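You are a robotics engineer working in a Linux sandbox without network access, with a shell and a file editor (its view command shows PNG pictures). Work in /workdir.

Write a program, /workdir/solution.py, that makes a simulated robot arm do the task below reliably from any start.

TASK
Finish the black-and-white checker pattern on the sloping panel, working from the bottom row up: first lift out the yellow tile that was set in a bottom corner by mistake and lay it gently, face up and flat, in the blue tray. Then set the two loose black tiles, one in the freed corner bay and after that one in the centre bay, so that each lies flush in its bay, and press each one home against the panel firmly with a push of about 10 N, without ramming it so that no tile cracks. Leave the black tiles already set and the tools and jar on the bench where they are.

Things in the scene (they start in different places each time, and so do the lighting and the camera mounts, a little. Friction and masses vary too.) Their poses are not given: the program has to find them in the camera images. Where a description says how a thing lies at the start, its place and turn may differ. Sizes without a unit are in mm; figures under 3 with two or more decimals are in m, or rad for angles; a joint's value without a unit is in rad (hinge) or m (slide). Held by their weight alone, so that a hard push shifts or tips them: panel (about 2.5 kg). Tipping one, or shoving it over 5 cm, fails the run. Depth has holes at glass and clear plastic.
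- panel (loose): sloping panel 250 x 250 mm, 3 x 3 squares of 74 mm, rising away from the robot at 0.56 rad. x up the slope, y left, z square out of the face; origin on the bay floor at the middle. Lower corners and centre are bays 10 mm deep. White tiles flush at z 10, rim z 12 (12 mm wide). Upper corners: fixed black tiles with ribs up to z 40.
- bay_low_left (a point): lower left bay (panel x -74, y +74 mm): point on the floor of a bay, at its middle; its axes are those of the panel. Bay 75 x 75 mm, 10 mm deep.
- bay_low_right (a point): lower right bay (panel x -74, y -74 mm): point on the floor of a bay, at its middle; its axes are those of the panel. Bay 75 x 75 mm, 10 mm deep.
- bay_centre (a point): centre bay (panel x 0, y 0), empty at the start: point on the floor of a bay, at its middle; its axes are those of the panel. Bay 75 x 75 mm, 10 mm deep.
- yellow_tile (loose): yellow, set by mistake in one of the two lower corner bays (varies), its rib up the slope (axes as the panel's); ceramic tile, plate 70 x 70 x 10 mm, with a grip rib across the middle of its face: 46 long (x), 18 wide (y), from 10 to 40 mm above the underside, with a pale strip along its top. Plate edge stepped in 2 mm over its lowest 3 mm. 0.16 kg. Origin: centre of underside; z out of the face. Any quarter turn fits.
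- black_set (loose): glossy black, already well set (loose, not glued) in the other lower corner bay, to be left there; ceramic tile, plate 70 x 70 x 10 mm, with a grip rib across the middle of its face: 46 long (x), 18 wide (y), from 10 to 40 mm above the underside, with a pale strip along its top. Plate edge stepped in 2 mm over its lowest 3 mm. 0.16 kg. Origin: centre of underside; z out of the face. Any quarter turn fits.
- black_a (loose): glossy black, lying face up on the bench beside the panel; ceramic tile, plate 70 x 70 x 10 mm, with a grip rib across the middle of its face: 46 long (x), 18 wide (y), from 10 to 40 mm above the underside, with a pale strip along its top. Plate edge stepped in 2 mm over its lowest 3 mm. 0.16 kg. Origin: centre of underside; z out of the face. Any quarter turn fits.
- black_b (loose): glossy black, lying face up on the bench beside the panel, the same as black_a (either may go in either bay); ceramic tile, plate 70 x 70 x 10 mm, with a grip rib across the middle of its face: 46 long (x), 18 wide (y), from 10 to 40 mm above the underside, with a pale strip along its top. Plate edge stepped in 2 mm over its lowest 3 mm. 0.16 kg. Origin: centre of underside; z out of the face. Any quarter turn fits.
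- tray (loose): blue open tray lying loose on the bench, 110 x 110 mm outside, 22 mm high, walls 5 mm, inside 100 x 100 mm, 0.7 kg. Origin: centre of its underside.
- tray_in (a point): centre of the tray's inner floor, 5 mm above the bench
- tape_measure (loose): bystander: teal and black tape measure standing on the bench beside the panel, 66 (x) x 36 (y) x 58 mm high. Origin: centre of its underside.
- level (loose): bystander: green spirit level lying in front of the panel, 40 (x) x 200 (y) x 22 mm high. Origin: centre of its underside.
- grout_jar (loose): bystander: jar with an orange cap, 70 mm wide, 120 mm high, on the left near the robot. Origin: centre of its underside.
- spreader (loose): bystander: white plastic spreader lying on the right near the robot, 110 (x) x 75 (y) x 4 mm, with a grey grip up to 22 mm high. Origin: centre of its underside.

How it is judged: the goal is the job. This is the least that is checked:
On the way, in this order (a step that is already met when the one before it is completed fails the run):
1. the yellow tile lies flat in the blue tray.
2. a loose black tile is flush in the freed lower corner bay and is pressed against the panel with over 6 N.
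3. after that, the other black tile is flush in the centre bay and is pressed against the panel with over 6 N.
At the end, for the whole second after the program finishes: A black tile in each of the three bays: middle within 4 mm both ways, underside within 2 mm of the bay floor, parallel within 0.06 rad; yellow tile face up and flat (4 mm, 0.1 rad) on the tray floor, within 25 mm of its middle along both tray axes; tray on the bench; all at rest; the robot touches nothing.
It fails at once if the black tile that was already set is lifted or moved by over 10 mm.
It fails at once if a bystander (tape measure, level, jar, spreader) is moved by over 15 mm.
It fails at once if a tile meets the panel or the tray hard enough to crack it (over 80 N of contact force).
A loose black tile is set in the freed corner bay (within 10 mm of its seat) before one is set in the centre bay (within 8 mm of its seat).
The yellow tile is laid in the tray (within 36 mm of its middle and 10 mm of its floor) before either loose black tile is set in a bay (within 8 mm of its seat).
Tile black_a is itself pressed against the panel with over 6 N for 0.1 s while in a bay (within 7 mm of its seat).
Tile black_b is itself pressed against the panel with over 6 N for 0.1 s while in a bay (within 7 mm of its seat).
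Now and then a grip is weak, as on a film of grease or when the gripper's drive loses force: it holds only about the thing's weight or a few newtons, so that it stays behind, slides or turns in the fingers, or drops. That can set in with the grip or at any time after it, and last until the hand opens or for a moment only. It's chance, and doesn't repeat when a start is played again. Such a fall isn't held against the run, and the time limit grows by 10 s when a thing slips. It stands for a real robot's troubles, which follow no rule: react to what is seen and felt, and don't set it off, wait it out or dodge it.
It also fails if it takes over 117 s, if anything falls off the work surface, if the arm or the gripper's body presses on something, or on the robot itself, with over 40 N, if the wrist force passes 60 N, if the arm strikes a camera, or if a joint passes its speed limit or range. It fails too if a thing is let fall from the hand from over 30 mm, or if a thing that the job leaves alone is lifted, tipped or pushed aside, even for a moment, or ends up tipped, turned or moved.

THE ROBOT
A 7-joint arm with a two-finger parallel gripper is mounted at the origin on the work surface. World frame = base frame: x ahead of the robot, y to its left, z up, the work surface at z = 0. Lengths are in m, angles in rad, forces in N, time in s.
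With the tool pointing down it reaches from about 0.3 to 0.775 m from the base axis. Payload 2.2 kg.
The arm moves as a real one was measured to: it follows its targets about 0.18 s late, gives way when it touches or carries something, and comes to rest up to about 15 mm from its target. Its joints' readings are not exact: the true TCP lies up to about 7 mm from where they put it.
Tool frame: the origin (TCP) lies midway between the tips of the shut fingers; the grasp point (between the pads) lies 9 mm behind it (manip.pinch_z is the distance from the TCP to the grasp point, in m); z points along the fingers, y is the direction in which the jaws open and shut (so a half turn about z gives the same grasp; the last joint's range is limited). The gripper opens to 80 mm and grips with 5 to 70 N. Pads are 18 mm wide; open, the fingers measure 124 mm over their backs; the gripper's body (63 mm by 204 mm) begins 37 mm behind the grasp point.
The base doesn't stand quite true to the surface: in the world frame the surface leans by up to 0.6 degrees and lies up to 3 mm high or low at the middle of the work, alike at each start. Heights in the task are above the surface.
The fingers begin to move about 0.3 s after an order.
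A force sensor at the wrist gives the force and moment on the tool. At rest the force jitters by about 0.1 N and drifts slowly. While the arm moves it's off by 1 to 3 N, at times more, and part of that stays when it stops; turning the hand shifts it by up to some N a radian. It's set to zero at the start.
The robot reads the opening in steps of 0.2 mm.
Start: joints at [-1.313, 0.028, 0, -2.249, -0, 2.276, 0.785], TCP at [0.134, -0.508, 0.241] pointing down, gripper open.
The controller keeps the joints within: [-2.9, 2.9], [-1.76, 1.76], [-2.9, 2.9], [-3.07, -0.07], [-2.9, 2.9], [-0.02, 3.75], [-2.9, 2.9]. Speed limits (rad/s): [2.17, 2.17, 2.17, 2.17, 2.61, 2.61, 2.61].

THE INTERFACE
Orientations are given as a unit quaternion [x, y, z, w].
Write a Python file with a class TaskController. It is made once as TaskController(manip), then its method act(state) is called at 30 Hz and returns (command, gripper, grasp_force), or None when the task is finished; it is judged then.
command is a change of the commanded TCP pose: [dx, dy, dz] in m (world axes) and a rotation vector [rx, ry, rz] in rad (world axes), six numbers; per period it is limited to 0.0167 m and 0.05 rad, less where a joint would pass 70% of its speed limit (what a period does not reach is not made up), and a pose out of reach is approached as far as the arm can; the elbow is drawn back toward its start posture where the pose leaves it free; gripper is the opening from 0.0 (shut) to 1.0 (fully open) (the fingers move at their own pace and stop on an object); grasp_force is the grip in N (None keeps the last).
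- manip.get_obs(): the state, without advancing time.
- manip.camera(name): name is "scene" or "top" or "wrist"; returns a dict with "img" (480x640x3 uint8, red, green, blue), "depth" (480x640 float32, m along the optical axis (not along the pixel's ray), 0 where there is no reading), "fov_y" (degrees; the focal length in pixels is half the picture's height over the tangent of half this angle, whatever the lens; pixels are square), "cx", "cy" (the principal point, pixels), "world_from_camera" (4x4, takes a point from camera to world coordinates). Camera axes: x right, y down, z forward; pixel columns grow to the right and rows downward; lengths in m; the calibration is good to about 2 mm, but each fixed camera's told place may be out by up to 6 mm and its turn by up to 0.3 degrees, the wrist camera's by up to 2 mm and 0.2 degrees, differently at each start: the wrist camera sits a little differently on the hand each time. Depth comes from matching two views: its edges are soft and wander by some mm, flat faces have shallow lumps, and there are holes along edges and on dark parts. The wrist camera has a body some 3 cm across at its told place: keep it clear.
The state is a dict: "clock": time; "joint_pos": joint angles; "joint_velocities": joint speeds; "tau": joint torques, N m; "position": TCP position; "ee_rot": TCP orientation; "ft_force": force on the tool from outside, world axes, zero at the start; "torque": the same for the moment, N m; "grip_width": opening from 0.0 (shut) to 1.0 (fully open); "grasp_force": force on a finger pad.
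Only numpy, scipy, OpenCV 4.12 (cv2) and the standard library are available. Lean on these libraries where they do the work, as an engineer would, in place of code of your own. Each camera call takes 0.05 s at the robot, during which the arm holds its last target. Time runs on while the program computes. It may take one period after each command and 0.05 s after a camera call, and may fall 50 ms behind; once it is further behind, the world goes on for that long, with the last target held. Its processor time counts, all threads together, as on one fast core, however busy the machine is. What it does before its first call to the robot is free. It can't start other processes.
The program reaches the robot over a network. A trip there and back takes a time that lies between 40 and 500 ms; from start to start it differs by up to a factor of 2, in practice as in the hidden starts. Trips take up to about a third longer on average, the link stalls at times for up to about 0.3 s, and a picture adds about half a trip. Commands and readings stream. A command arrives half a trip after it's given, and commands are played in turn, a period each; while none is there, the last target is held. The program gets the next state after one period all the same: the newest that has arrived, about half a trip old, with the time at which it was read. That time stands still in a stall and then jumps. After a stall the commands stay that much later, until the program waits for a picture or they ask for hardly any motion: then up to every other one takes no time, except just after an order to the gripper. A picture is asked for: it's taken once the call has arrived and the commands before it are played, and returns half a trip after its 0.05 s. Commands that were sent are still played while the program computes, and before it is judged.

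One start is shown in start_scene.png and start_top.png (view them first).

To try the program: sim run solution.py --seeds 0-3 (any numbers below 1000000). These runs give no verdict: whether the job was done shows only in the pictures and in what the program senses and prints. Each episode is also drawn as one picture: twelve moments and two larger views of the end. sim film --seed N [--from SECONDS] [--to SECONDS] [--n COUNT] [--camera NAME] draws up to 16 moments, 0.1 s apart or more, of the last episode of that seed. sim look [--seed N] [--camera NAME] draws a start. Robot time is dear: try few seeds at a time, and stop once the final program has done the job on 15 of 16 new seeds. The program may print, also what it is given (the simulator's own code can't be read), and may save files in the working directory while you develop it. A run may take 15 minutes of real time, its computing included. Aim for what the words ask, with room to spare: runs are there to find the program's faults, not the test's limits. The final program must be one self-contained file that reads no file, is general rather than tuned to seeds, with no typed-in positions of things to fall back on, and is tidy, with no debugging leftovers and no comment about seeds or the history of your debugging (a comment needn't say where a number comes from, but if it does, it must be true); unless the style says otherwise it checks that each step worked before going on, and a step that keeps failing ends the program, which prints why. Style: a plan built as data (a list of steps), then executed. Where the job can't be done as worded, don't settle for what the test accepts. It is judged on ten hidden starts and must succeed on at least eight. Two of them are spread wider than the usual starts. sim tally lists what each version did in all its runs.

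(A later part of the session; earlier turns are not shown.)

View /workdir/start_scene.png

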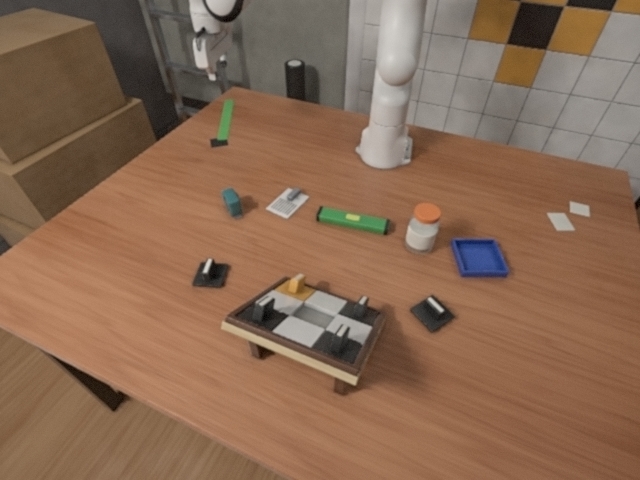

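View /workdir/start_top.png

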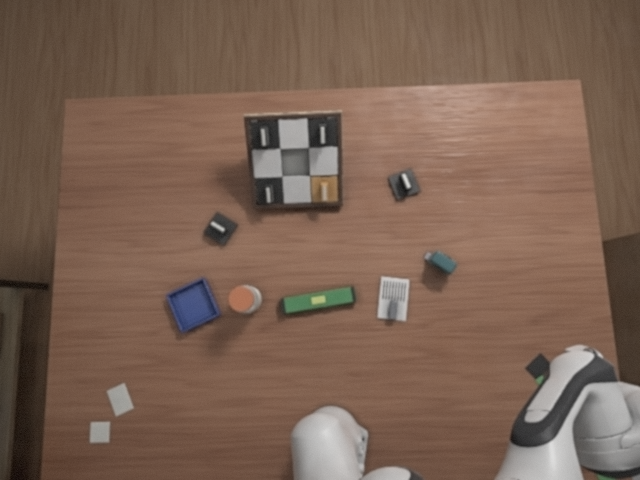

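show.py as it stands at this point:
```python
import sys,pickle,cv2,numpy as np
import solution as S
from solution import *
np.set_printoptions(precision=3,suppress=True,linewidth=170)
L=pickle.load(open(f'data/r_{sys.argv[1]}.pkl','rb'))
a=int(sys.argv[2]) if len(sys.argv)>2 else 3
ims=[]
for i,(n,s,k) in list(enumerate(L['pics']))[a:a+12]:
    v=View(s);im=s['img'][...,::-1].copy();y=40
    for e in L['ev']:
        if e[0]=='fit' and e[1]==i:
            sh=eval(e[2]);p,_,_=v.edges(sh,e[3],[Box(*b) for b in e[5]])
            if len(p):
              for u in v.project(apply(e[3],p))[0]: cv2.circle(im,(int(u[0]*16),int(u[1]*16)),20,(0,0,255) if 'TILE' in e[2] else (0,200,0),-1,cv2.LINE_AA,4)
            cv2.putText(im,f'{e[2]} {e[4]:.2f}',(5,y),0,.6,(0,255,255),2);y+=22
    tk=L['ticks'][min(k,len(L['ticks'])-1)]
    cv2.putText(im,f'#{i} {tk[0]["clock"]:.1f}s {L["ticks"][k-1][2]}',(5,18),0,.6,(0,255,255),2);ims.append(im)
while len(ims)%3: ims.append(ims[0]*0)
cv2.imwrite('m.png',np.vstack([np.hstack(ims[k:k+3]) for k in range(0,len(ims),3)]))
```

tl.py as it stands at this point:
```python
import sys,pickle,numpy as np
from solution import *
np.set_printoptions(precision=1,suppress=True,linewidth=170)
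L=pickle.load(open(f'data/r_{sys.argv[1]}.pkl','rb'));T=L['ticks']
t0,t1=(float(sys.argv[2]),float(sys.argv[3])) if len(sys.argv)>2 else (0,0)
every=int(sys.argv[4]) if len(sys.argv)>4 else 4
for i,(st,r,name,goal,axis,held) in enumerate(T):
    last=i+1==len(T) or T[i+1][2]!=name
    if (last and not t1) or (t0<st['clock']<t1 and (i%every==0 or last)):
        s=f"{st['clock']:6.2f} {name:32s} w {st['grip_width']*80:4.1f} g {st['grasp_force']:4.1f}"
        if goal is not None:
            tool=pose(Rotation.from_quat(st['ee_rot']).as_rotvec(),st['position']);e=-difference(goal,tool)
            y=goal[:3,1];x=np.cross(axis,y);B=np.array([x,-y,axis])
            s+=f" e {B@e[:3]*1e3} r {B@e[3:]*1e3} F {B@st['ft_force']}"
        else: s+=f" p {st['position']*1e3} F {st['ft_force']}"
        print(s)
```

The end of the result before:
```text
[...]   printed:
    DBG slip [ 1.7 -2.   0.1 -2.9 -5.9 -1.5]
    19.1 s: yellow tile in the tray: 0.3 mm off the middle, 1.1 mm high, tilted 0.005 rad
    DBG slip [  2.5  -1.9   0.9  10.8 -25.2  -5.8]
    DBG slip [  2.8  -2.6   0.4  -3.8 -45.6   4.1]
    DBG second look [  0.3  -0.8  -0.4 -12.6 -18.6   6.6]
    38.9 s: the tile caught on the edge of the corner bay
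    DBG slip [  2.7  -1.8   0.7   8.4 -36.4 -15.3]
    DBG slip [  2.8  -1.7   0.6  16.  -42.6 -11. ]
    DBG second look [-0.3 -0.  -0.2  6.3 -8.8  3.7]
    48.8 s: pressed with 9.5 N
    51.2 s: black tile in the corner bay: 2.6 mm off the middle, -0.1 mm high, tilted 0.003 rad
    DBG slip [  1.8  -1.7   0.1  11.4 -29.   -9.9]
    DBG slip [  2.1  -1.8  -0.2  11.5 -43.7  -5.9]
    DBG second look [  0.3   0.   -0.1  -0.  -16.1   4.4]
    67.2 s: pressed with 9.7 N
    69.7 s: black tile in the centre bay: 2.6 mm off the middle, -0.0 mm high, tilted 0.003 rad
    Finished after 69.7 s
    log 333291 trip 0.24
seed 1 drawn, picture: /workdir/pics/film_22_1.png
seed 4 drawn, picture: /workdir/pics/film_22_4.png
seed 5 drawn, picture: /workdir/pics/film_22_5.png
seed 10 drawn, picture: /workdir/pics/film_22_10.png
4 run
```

```bash
cd /workdir; python show.py 333291; cp m.png m2.png; python show.py 303cef; python tl.py 303cef 13 21 5; python tl.py 333291 31 39.5 5;python tl.py 23d8da 23.5 27 2
```

View /workdir/m.png

View /workdir/m2.png

```text
 13.08 carry.travel.play                w 45.1 g 50.0 p [583.5 108.5 208.6] F [ 1.2  3.3 -1.4]
 13.22 carry.travel.play                w 45.1 g 50.0 p [605.  126.6 209.9] F [ 3.2  2.9 -1.2]
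 13.38 carry.travel.play                w 45.1 g 50.0 p [627.1 147.  207.9] F [ 1.9  4.4 -2.3]
 13.58 carry.travel.play                w 45.1 g 50.0 p [650.5 170.7 202.8] F [ 1.2  4.4 -1.9]
 13.75 carry.travel.play                w 45.1 g 50.0 p [666.7 186.6 193.3] F [ 3.2  4.8 -1.1]
 13.87 carry.travel.play                w 45.1 g 50.0 p [676.3 195.8 178.7] F [ 2.8  5.2 -1.6]
 13.93 carry.travel.play                w 45.1 g 50.0 p [680.7 200.  168.2] F [ 2.1  5.6 -1.2]
 14.07 carry.measure.look.wait          w 45.1 g 50.0 p [690.6 208.8 135.6] F [ 1.9  4.9 -2. ]
 14.22 carry.measure.look.wait          w 45.1 g 50.0 p [697.7 215.4  98.5] F [ 1.6  5.7 -2. ]
 15.03 lay.approach                     w 45.1 g 50.0 e [26.2  5.6 45.6] r [11.9 10.9 -6.4] F [ 2.7  5.4 -2.7]
 15.15 lay.approach                     w 45.1 g 50.0 e [26.1  5.6 45. ] r [11.9 11.4 -6.4] F [ 2.4  5.1 -2.8]
 15.38 lay.approach                     w 45.1 g 50.0 e [26.   5.7 44.4] r [12.  10.3 -6.3] F [ 3.4  4.8 -2.5]
 15.53 lay.approach                     w 45.1 g 50.0 e [22.1  6.2 41. ] r [12.   4.4 -5.1] F [ 2.8  5.8 -2.5]
 15.71 lay.approach                     w 45.1 g 50.0 e [15.5  5.6 33.9] r [ 9.7  4.5 -4.1] F [ 2.3  5.5 -2.4]
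 15.88 lay.approach                     w 45.1 g 50.0 e [10.3  4.1 22.1] r [ 7.3  7.  -3.6] F [ 2.3  5.2 -2.7]
 16.03 lay.approach                     w 45.1 g 50.0 e [ 6.4  2.5 13.5] r [ 4.8  8.5 -3. ] F [ 2.   5.2 -2.7]
 16.18 lay.approach                     w 45.1 g 50.0 e [3.7 1.  8.8] r [ 2.6  8.6 -2.5] F [ 2.4  5.9 -2.5]
 16.27 lay.approach                     w 45.1 g 50.0 e [2.3 0.1 6.4] r [ 1.4  7.9 -2.2] F [ 3.   6.  -2.7]
 16.38 lay.seat.push                    w 45.1 g 50.0 e [ 1.2 -0.6 11.4] r [ 0.7  6.8 -1.8] F [ 2.6  5.  -2.4]
 16.48 lay.seat.push                    w 45.1 g 50.0 e [ 0.4 -1.  10. ] r [ 0.4  5.3 -1.4] F [ 2.5  5.2 -2.9]
 16.71 lay.seat.push                    w 45.1 g 50.0 e [-0.4 -1.3  9.5] r [ 0.4  2.6 -0.5] F [ 2.6  5.6 -2.5]
 16.88 lay.seat.push                    w 45.1 g 50.0 e [-0.5 -1.2  9.3] r [-0.2  2.   0.2] F [ 2.5  5.5 -2.5]
 17.02 lay.seat.push                    w 45.1 g 50.0 e [-0.6 -1.   9.3] r [-1.1  1.9  0.8] F [ 2.4  5.5 -2.6]
 17.19 lay.seat.push                    w 45.1 g 50.0 e [-0.6 -0.9  9.3] r [-2.3  1.8  1.5] F [ 2.6  5.8 -2.6]
 17.37 lay.seat.push                    w 45.1 g 50.0 e [-0.7 -0.8  9.1] r [-3.4  1.9  2.1] F [ 2.9  5.4 -2.8]
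 17.54 lay.seat.push                    w 45.1 g 50.0 e [-1.  -0.8  7.7] r [-4.1  2.8  2.5] F [ 2.7  5.7 -2.5]
 17.70 lay.seat.push                    w 45.1 g 50.0 e [-1.3 -0.8  5.5] r [-4.3  2.9  2.5] F [ 2.9  6.  -3. ]
 17.87 lay.seat.push                    w 45.1 g 50.0 e [-1.5 -0.8  3.2] r [-4.3  2.8  2.4] F [ 3.2  5.7 -2.3]
 17.99 lay.seat.push                    w 45.1 g 50.0 e [-1.6 -0.9  1.7] r [-4.3  2.6  2.3] F [ 2.5  5.6 -2.7]
 18.02 lay.seat.push                    w 45.1 g 50.0 e [-1.6 -0.8  1.3] r [-4.2  2.5  2.3] F [ 2.7  5.7 -2.7]
 18.19 release.let_go.unload            w 45.1 g 50.0 p [683.6 209.4  25.9] F [ 1.1  5.3 -0.1]
 18.38 release.let_go.unload            w 45.1 g 50.0 p [683.6 209.4  25.9] F [1.  5.3 0.2]
 18.41 release.let_go.unload            w 45.1 g 50.0 p [683.6 209.4  25.9] F [1.  5.2 0.2]
 18.53 release.let_go.open.wait         w 45.1 g 50.0 p [683.5 209.4  25.9] F [0.6 5.4 1. ]
 18.71 release.let_go.open.wait         w 45.1 g 50.0 p [683.5 209.4  25.9] F [0.7 5.2 0.7]
 18.87 release.let_go.open.wait         w 52.9 g  0.0 p [683.9 209.5  25.9] F [ 1.9  5.4 -0.3]
 18.96 release.let_go.open.wait         w 61.6 g  0.0 p [684.  209.6  25.9] F [ 2.   5.3 -0.6]
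 19.04 release.let_go.glide             w 69.8 g  2.3 p [684.1 209.6  26. ] F [1.1 8.9 0.1]
 19.21 release.let_go.glide             w 73.2 g 35.4 p [684.1 209.9  26. ] F [ 1.6  5.8 -0.3]
 19.36 release.let_go.glide             w 73.2 g 35.6 p [684.1 209.9  26. ] F [ 1.6  5.8 -0.3]
 19.52 release.let_go.glide             w 73.2 g 35.3 p [684.1 209.9  26.1] F [ 1.9  5.5 -3.3]
 19.70 release.let_go.glide             w 73.2 g 33.9 p [683.5 209.8  26.4] F [ 1.6  5.4 -8.7]
 19.85 release.let_go.glide             w 73.2 g 33.0 p [682.6 209.5  28.7] F [  1.6   5.5 -11.4]
 19.86 release.let_go.glide             w 73.2 g 32.9 p [682.6 209.5  29.1] F [  1.7   5.5 -11.6]
 20.03 check.look.wait                  w 73.2 g 33.0 p [683.7 209.8  43.4] F [  1.2   5.9 -10.3]
 20.12 check.look.wait                  w 73.2 g 33.0 p [684.2 210.   52.5] F [ 1.5  6.4 -9.5]
 20.15 find.search.wait                 w 73.2 g 33.0 p [684.4 210.   56. ] F [ 1.5  6.  -9.1]
 20.97 find.search.wait                 w 73.2 g 33.0 p [681.3 209.1  67.9] F [ 1.8  5.6 -9.2]
 31.08 press_home.approach              w 17.5 g 50.0 e [ 0.8 -1.1 48.8] r [-18.1  20.3   8.6] F [ 0.  -1.5 -2.4]
 31.26 press_home.approach              w 17.5 g 50.0 e [-2.5  0.3 40.9] r [-4.6 20.   0.9] F [-0.2 -2.2 -2.7]
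 31.39 press_home.approach              w 17.5 g 50.0 e [-4.   0.6 32.4] r [ 0.7 19.9 -8.3] F [-0.2 -1.3 -2.7]
 31.59 press_home.approach              w 17.5 g 50.0 e [-4.7  2.1 20.8] r [  2.   19.7 -21.8] F [-0.4 -1.9 -2.2]
 31.76 press_home.approach              w 17.5 g 50.0 e [-3.6  2.4 12.9] r [  0.9  16.7 -24.4] F [ 0.  -1.6 -2.7]
 31.89 press_home.approach              w 17.5 g 50.0 e [-2.3  2.4  8.2] r [  0.   13.  -22.5] F [ 0.1 -1.8 -2.8]
 32.09 press_home.approach              w 17.5 g 50.0 e [-0.9  2.1  3.6] r [ -0.1   7.9 -14.9] F [-0.2 -2.1 -2.4]
 32.12 press_home.approach              w 17.5 g 50.0 e [-0.8  2.   3.2] r [ -0.    7.4 -13.8] F [-0.4 -1.6 -2.4]
 32.25 press_home.measure.look.wait     w 17.5 g 50.0 p [481.1  26.6  74.6] F [ 0.9 -2.3 -2.7]
 32.39 press_home.measure.look.wait     w 17.5 g 50.0 p [482.1  26.   73.5] F [ 0.7 -2.  -2.4]
 32.42 press_home.approach              w 17.5 g 50.0 e [-0.2  1.7  4.1] r [ 13.3  21.2 -10. ] F [-0.6 -2.  -2.5]
 33.16 press_home.approach              w 17.5 g 50.0 e [ 2.7 -1.   2.3] r [ 9.9 16.2 -0.2] F [-0.2 -2.  -2. ]
 33.33 press_home.approach              w 17.5 g 50.0 e [ 2.7 -1.   2.3] r [ 9.9 16.2 -0.2] F [-0.5 -2.1 -1.9]
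 33.48 press_home.approach              w 17.5 g 50.0 e [3.3 0.3 1.5] r [ 7.1 12.3 -9.1] F [ 0.  -1.9 -2.1]
 33.64 press_home.approach              w 17.5 g 50.0 e [ 2.5  2.8 -0.6] r [  3.4   8.1 -17.2] F [ 0.2 -1.8 -2.8]
 33.77 press_home.approach              w 17.5 g 50.0 e [ 1.8  3.8 -2.1] r [  1.6   5.9 -18.5] F [-0.2 -2.1 -2.5]
 33.98 press_home.approach              w 17.5 g 50.0 e [ 2.1  3.2 -3.1] r [  0.9   2.8 -10.9] F [ 0.4 -2.  -2.3]
 34.16 press_home.approach              w 17.5 g 50.0 e [ 2.9  1.5 -3.4] r [ 2.2 -0.2  3.6] F [ 0.2 -1.9 -2.3]
 34.27 press_home.approach              w 17.5 g 50.0 e [ 2.9  0.3 -3.4] r [ 3.1 -1.7 12.3] F [ 0.2 -2.2 -2.3]
 34.49 press_home.approach              w 17.5 g 50.0 e [ 2.1 -2.3 -3.3] r [ 2.  -3.3 18.7] F [ 0.1 -2.2 -2.6]
 34.61 press_home.approach              w 17.5 g 50.0 e [ 1.4 -3.6 -3.2] r [-0.3 -3.7 15.5] F [-0.  -2.  -2.6]
 34.79 press_home.approach              w 17.5 g 50.0 e [-0.1 -3.7 -3.1] r [-3.5 -2.9  3.8] F [ 0.2 -1.8 -2.6]
 34.98 press_home.approach              w 17.5 g 50.0 e [-0.9 -1.2 -3.1] r [-4.6 -2.  -9.6] F [-0.1 -1.8 -2.2]
 35.14 press_home.seat.push             w 17.5 g 50.0 e [-1.3  1.4 12.9] r [ -3.3  -1.9 -15.4] F [-0.4 -2.3 -2.5]
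 35.30 press_home.seat.push             w 17.5 g 50.0 e [-1.6  3.5 12.9] r [ -0.7  -1.7 -12.4] F [-0.3 -1.9 -2.3]
 35.47 press_home.seat.push             w 17.5 g 50.0 e [-2.   4.7 12.8] r [ 3.6 -0.8 -2.9] F [-0.1 -2.1 -2.3]
 35.66 press_home.seat.push             w 17.5 g 50.0 e [-2.7  3.7 12.3] r [8.7 2.  4.2] F [-0.1 -1.9 -2.7]
 35.80 press_home.seat.push             w 17.5 g 50.0 e [-3.   2.  11.8] r [9.5 3.5 5.8] F [ 0.2 -1.6 -2.7]
 35.99 press_home.seat.push             w 17.5 g 50.0 e [-3.9  0.3 10.8] r [8.3 6.1 4.2] F [-0.  -1.9 -2.1]
 36.16 press_home.seat.push             w 17.5 g 50.0 e [-3.8 -0.1 10.1] r [6.8 6.5 1.8] F [-0.2 -2.1  0.8]
 36.33 press_home.seat.push             w 17.5 g 50.0 e [-3.7 -0.1 10. ] r [5.9 6.3 0.4] F [-0.4 -2.1  2.2]
 36.46 press_home.seat.push             w 17.5 g 50.0 e [-3.6 -0.1  9.8] r [5.3 6.1 0.1] F [-0.5 -2.5  3.5]
 36.66 press_home.seat.push             w 17.5 g 50.0 e [-3.5 -0.2  9.7] r [4.7 5.7 0.2] F [-1.4 -2.   4. ]
 36.79 press_home.seat.push             w 17.5 g 50.0 e [-3.4 -0.2  9.7] r [4.3 5.5 0.1] F [-2.  -2.   3.9]
 36.99 press_home.seat.push             w 17.5 g 50.0 e [-3.3 -0.3  9.7] r [ 3.6  5.3 -0.5] F [-2.  -1.7  4.2]
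 37.15 press_home.seat.push             w 17.5 g 50.0 e [-3.2 -0.3  9.7] r [ 3.1  5.1 -0.8] F [-2.2 -1.6  4.3]
 37.31 press_home.seat.push             w 17.5 g 50.0 e [-3.1 -0.4  9.6] r [ 2.7  4.9 -1.1] F [-1.9 -1.2  4.2]
 37.49 press_home.seat.push             w 17.5 g 50.0 e [-3.  -0.4  9.6] r [ 2.   4.6 -1.2] F [-1.7 -1.2  3.9]
 37.65 press_home.seat.push             w 17.5 g 50.0 e [-0.4 -0.6  9.3] r [ 1.1  0.3 -1.8] F [-0.3 -1.8 -2.6]
 37.80 press_home.seat.push             w 17.5 g 50.0 e [ 3.8 -0.7  8.8] r [ 0.9 -6.4 -2.2] F [-0.4 -1.8 -2.2]
 37.98 press_home.seat.push             w 17.5 g 50.0 e [ 3.9 -1.3  8.4] r [-0.2 -6.4 -1.5] F [-0.9 -1.3 -2.6]
 38.14 press_home.seat.push             w 17.5 g 50.0 e [ 3.8 -1.8  7.8] r [-1.4 -5.9 -1.1] F [-0.6 -2.  -2.2]
 38.31 press_home.seat.push             w 17.5 g 50.0 e [ 3.2 -1.7  6.3] r [-2.4 -4.  -0.1] F [-0.5 -1.9 -2.7]
 38.49 press_home.seat.push             w 17.5 g 50.0 e [ 2.8 -1.4  5.7] r [-2.7 -4.  -0.5] F [-1.  -3.1  1.9]
 38.66 press_home.seat.push             w 17.5 g 50.0 e [ 2.7 -1.2  5.6] r [-2.7 -4.6 -1.1] F [-0.6 -3.6  2.8]
 38.82 press_home.seat.push             w 17.5 g 50.0 e [ 2.7 -0.9  5.4] r [-2.4 -6.  -1.9] F [-0.9 -4.3  4.1]
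 38.86 press_home.seat.push             w 17.5 g 50.0 e [ 2.7 -0.9  5.4] r [-2.5 -6.  -1.9] F [-0.9 -4.2  4.2]
 38.99 press_home.seat.unload           w 17.5 g 50.0 p [492.3  22.2  62.5] F [-3.5 -3.8  3. ]
 39.16 press_home.seat.unload           w 17.5 g 50.0 p [492.3  22.2  62.5] F [-3.5 -4.   3. ]
 39.18 press_home.seat.unload           w 17.5 g 50.0 p [492.3  22.2  62.5] F [-3.6 -4.1  3.1]
 39.30 press_home.seat.glide            w 17.5 g 50.0 p [492.2  22.5  62.5] F [-2.4 -3.5  2.7]
 39.48 press_home.seat.glide            w 17.5 g 50.0 p [492.2  22.9  62.5] F [-1.9 -2.8  2.5]
 23.51 grasp.approach                   w 46.1 g  0.0 e [-4.4 -0.2 40.5] r [  6.6 -11.8  -9.8] F [-2.8 -0.5  0.8]
 23.57 grasp.approach                   w 46.1 g  0.0 e [-5.   0.3 36. ] r [ 7.7 -8.4 -8.9] F [-3.5 -0.1  0.7]
 23.64 grasp.approach                   w 46.1 g  0.0 e [-5.2  0.7 31.6] r [ 8.5 -5.8 -8. ] F [-3.5 -0.   0.5]
 23.69 grasp.approach                   w 46.1 g  0.0 e [-5.1  0.8 28.6] r [ 8.6 -4.3 -7.2] F [-3.4  0.1  0.4]
 23.77 grasp.approach                   w 46.1 g  0.0 e [-4.9  0.9 24.4] r [ 8.2 -2.6 -5.8] F [-3.2 -0.8  0. ]
 23.84 grasp.approach                   w 46.1 g  0.0 e [-4.4  0.9 20.5] r [ 7.3 -1.5 -4. ] F [-3.5 -0.6 -0.1]
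 23.90 grasp.approach                   w 46.1 g  0.0 e [-3.9  0.8 17.8] r [ 6.2 -0.8 -2.4] F [-2.7 -0.8  0.8]
 23.98 grasp.approach                   w 46.1 g  0.0 e [-3.2  0.5 14.9] r [ 4.4 -0.  -0.4] F [-3.2 -0.3  0.3]
 24.02 grasp.approach                   w 46.1 g  0.0 e [-2.7  0.3 13.3] r [2.9 0.6 1. ] F [-3.4 -0.2  0.9]
 24.10 grasp.approach                   w 46.1 g  0.0 e [-2.  -0.1 11.2] r [0.5 1.5 2.9] F [-3.4 -0.3  0.6]
 24.16 grasp.approach                   w 46.1 g  0.0 e [-1.6 -0.4  9.7] r [-1.3  2.3  4.4] F [-3.5 -0.2  0.6]
 24.22 grasp.approach                   w 46.1 g  0.0 e [-1.4 -0.7  8.5] r [-3.1  3.2  5.7] F [-2.9 -0.3  0.8]
 24.31 grasp.approach                   w 46.1 g  0.0 e [-1.2 -1.2  6.7] r [-5.6  4.6  7.7] F [-2.9 -0.7  0.5]
 24.34 grasp.approach                   w 46.1 g  0.0 e [-1.1 -1.3  6.2] r [-6.4  5.1  8.3] F [-2.5 -0.4  0.7]
 24.38 grasp.close.wait                 w 46.1 g  0.0 p [386.2 374.2  27.2] F [ 0.8 -2.8  0.3]
 24.43 grasp.close.wait                 w 46.1 g  0.0 p [386.3 374.2  26.4] F [ 1.1 -2.4  0.6]
 24.48 grasp.close.wait                 w 46.1 g  0.0 p [386.4 374.3  25.7] F [ 0.9 -2.9  0.5]
 24.55 grasp.close.wait                 w 46.1 g  0.0 p [386.3 374.4  24.8] F [ 1.  -2.9  0.3]
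 24.62 grasp.close.wait                 w 46.1 g  0.0 p [386.2 374.5  24. ] F [ 1.  -3.1  0.2]
 24.68 grasp.close.wait                 w 46.1 g  0.0 p [386.  374.6  23.3] F [ 1.4 -2.9  0.5]
 24.76 grasp.close.wait                 w 46.1 g  0.0 p [385.7 374.7  22.8] F [ 1.2 -2.9  0.3]
 24.84 grasp.close.wait                 w 46.1 g  0.0 p [385.6 374.8  22.5] F [ 1.4 -3.1  0.5]
 24.90 grasp.close.wait                 w 46.1 g  0.0 p [385.6 374.9  22.5] F [ 1.4 -3.1  0.6]
 24.98 grasp.close.wait                 w 42.7 g  0.0 p [385.7 375.   22.6] F [ 1.2 -3.2  0.5]
 25.04 grasp.close.wait                 w 36.9 g  0.0 p [385.7 375.   22.6] F [ 1.1 -2.9  0.6]
 25.10 grasp.close.wait                 w 31.3 g  0.0 p [385.7 375.1  22.7] F [ 1.4 -3.2  0.5]
 25.18 grasp.close.wait                 w 23.8 g  0.0 p [385.7 375.2  22.8] F [ 1.5 -3.2  0.5]
 25.23 grasp.close.wait                 w 17.9 g  0.6 p [385.6 375.3  22.8] F [ 1.1 -3.2  0.5]
 25.27 grasp.close.wait                 w 17.5 g 50.0 p [385.6 375.4  22.8] F [ 1.4 -3.2  1.6]
 25.38 grasp.glide                      w 17.5 g 50.0 p [385.6 375.3  22.9] F [ 1.1 -3.1  0.7]
 25.44 grasp.glide                      w 17.5 g 37.5 p [385.6 375.3  22.9] F [ 0.7 -3.3  1.2]
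 25.51 grasp.glide                      w 17.7 g 12.3 p [385.5 375.3  23. ] F [ 0.9 -3.4  1.1]
 25.57 grasp.glide                      w 17.7 g 11.5 p [385.5 375.3  23. ] F [ 0.9 -3.3  1.1]
 25.63 grasp.glide                      w 17.7 g 11.4 p [385.5 375.3  23. ] F [ 0.7 -3.3  1. ]
 25.70 grasp.glide                      w 17.7 g 11.4 p [385.5 375.3  23.1] F [ 0.7 -3.3  0.8]
 25.77 grasp.glide                      w 17.7 g 11.4 p [385.4 375.3  23.1] F [ 1.1 -3.4  0.6]
 25.82 grasp.glide                      w 17.7 g 11.4 p [385.4 375.3  23.2] F [ 0.9 -3.3 -0.3]
 25.90 grasp.glide                      w 17.7 g 11.4 p [385.2 375.8  23.9] F [ 0.6 -3.2 -1. ]
 25.97 grasp.glide                      w 17.7 g 11.4 p [385.2 376.7  25.3] F [ 1.3 -3.4 -0.9]
 26.04 grasp.glide                      w 17.7 g 11.4 p [385.2 377.8  27.9] F [ 0.8 -3.1 -0.3]
 26.11 grasp.glide                      w 17.7 g 11.4 p [385.3 378.7  31.3] F [ 1.  -3.1 -0.7]
 26.15 grasp.glide                      w 17.7 g 11.4 p [385.4 379.1  33.9] F [ 0.2 -3.  -0.8]
 26.23 grasp.glide                      w 17.7 g 11.4 p [385.7 379.6  39.9] F [ 1.5 -2.7 -1. ]
 26.31 grasp.glide                      w 16.7 g 11.4 p [386.1 379.8  46. ] F [ 0.9 -3.1 -0.6]
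 26.35 grasp.glide                      w 11.2 g  0.0 p [386.3 379.8  49.6] F [ 1.2 -2.6  0.3]
 26.43 find.search.open.wait            w  2.4 g  0.0 p [386.7 380.   56.5] F [ 1.7 -3.1 -0.3]
 26.48 find.search.open.wait            w  0.7 g  0.0 p [387.  380.1  61.8] F [ 1.2 -2.9  0.4]
 26.57 find.search.open.wait            w  0.5 g  0.0 p [387.  380.2  69.1] F [ 1.6 -2.6  0.9]
 26.60 find.search.open.wait            w  0.5 g  0.0 p [387.  380.1  70.8] F [ 1.3 -2.6  0.5]
 26.70 find.search.open.wait            w  0.5 g  0.0 p [386.6 379.9  76.2] F [ 1.1 -2.9  0.7]
 26.77 find.search.open.wait            w  0.5 g  0.0 p [386.2 379.6  78.7] F [ 0.9 -2.8  0.9]
 26.83 find.search.open.wait            w  0.5 g  0.0 p [385.9 379.5  79.7] F [ 0.9 -3.   0.8]
 26.91 find.search.open.wait            w  0.5 g  0.0 p [385.5 379.2  80.1] F [ 1.1 -2.6  0.7]
 26.97 find.search.open.wait            w  0.5 g  0.0 p [385.3 378.9  79.9] F [ 1.1 -2.8  0.4]
```

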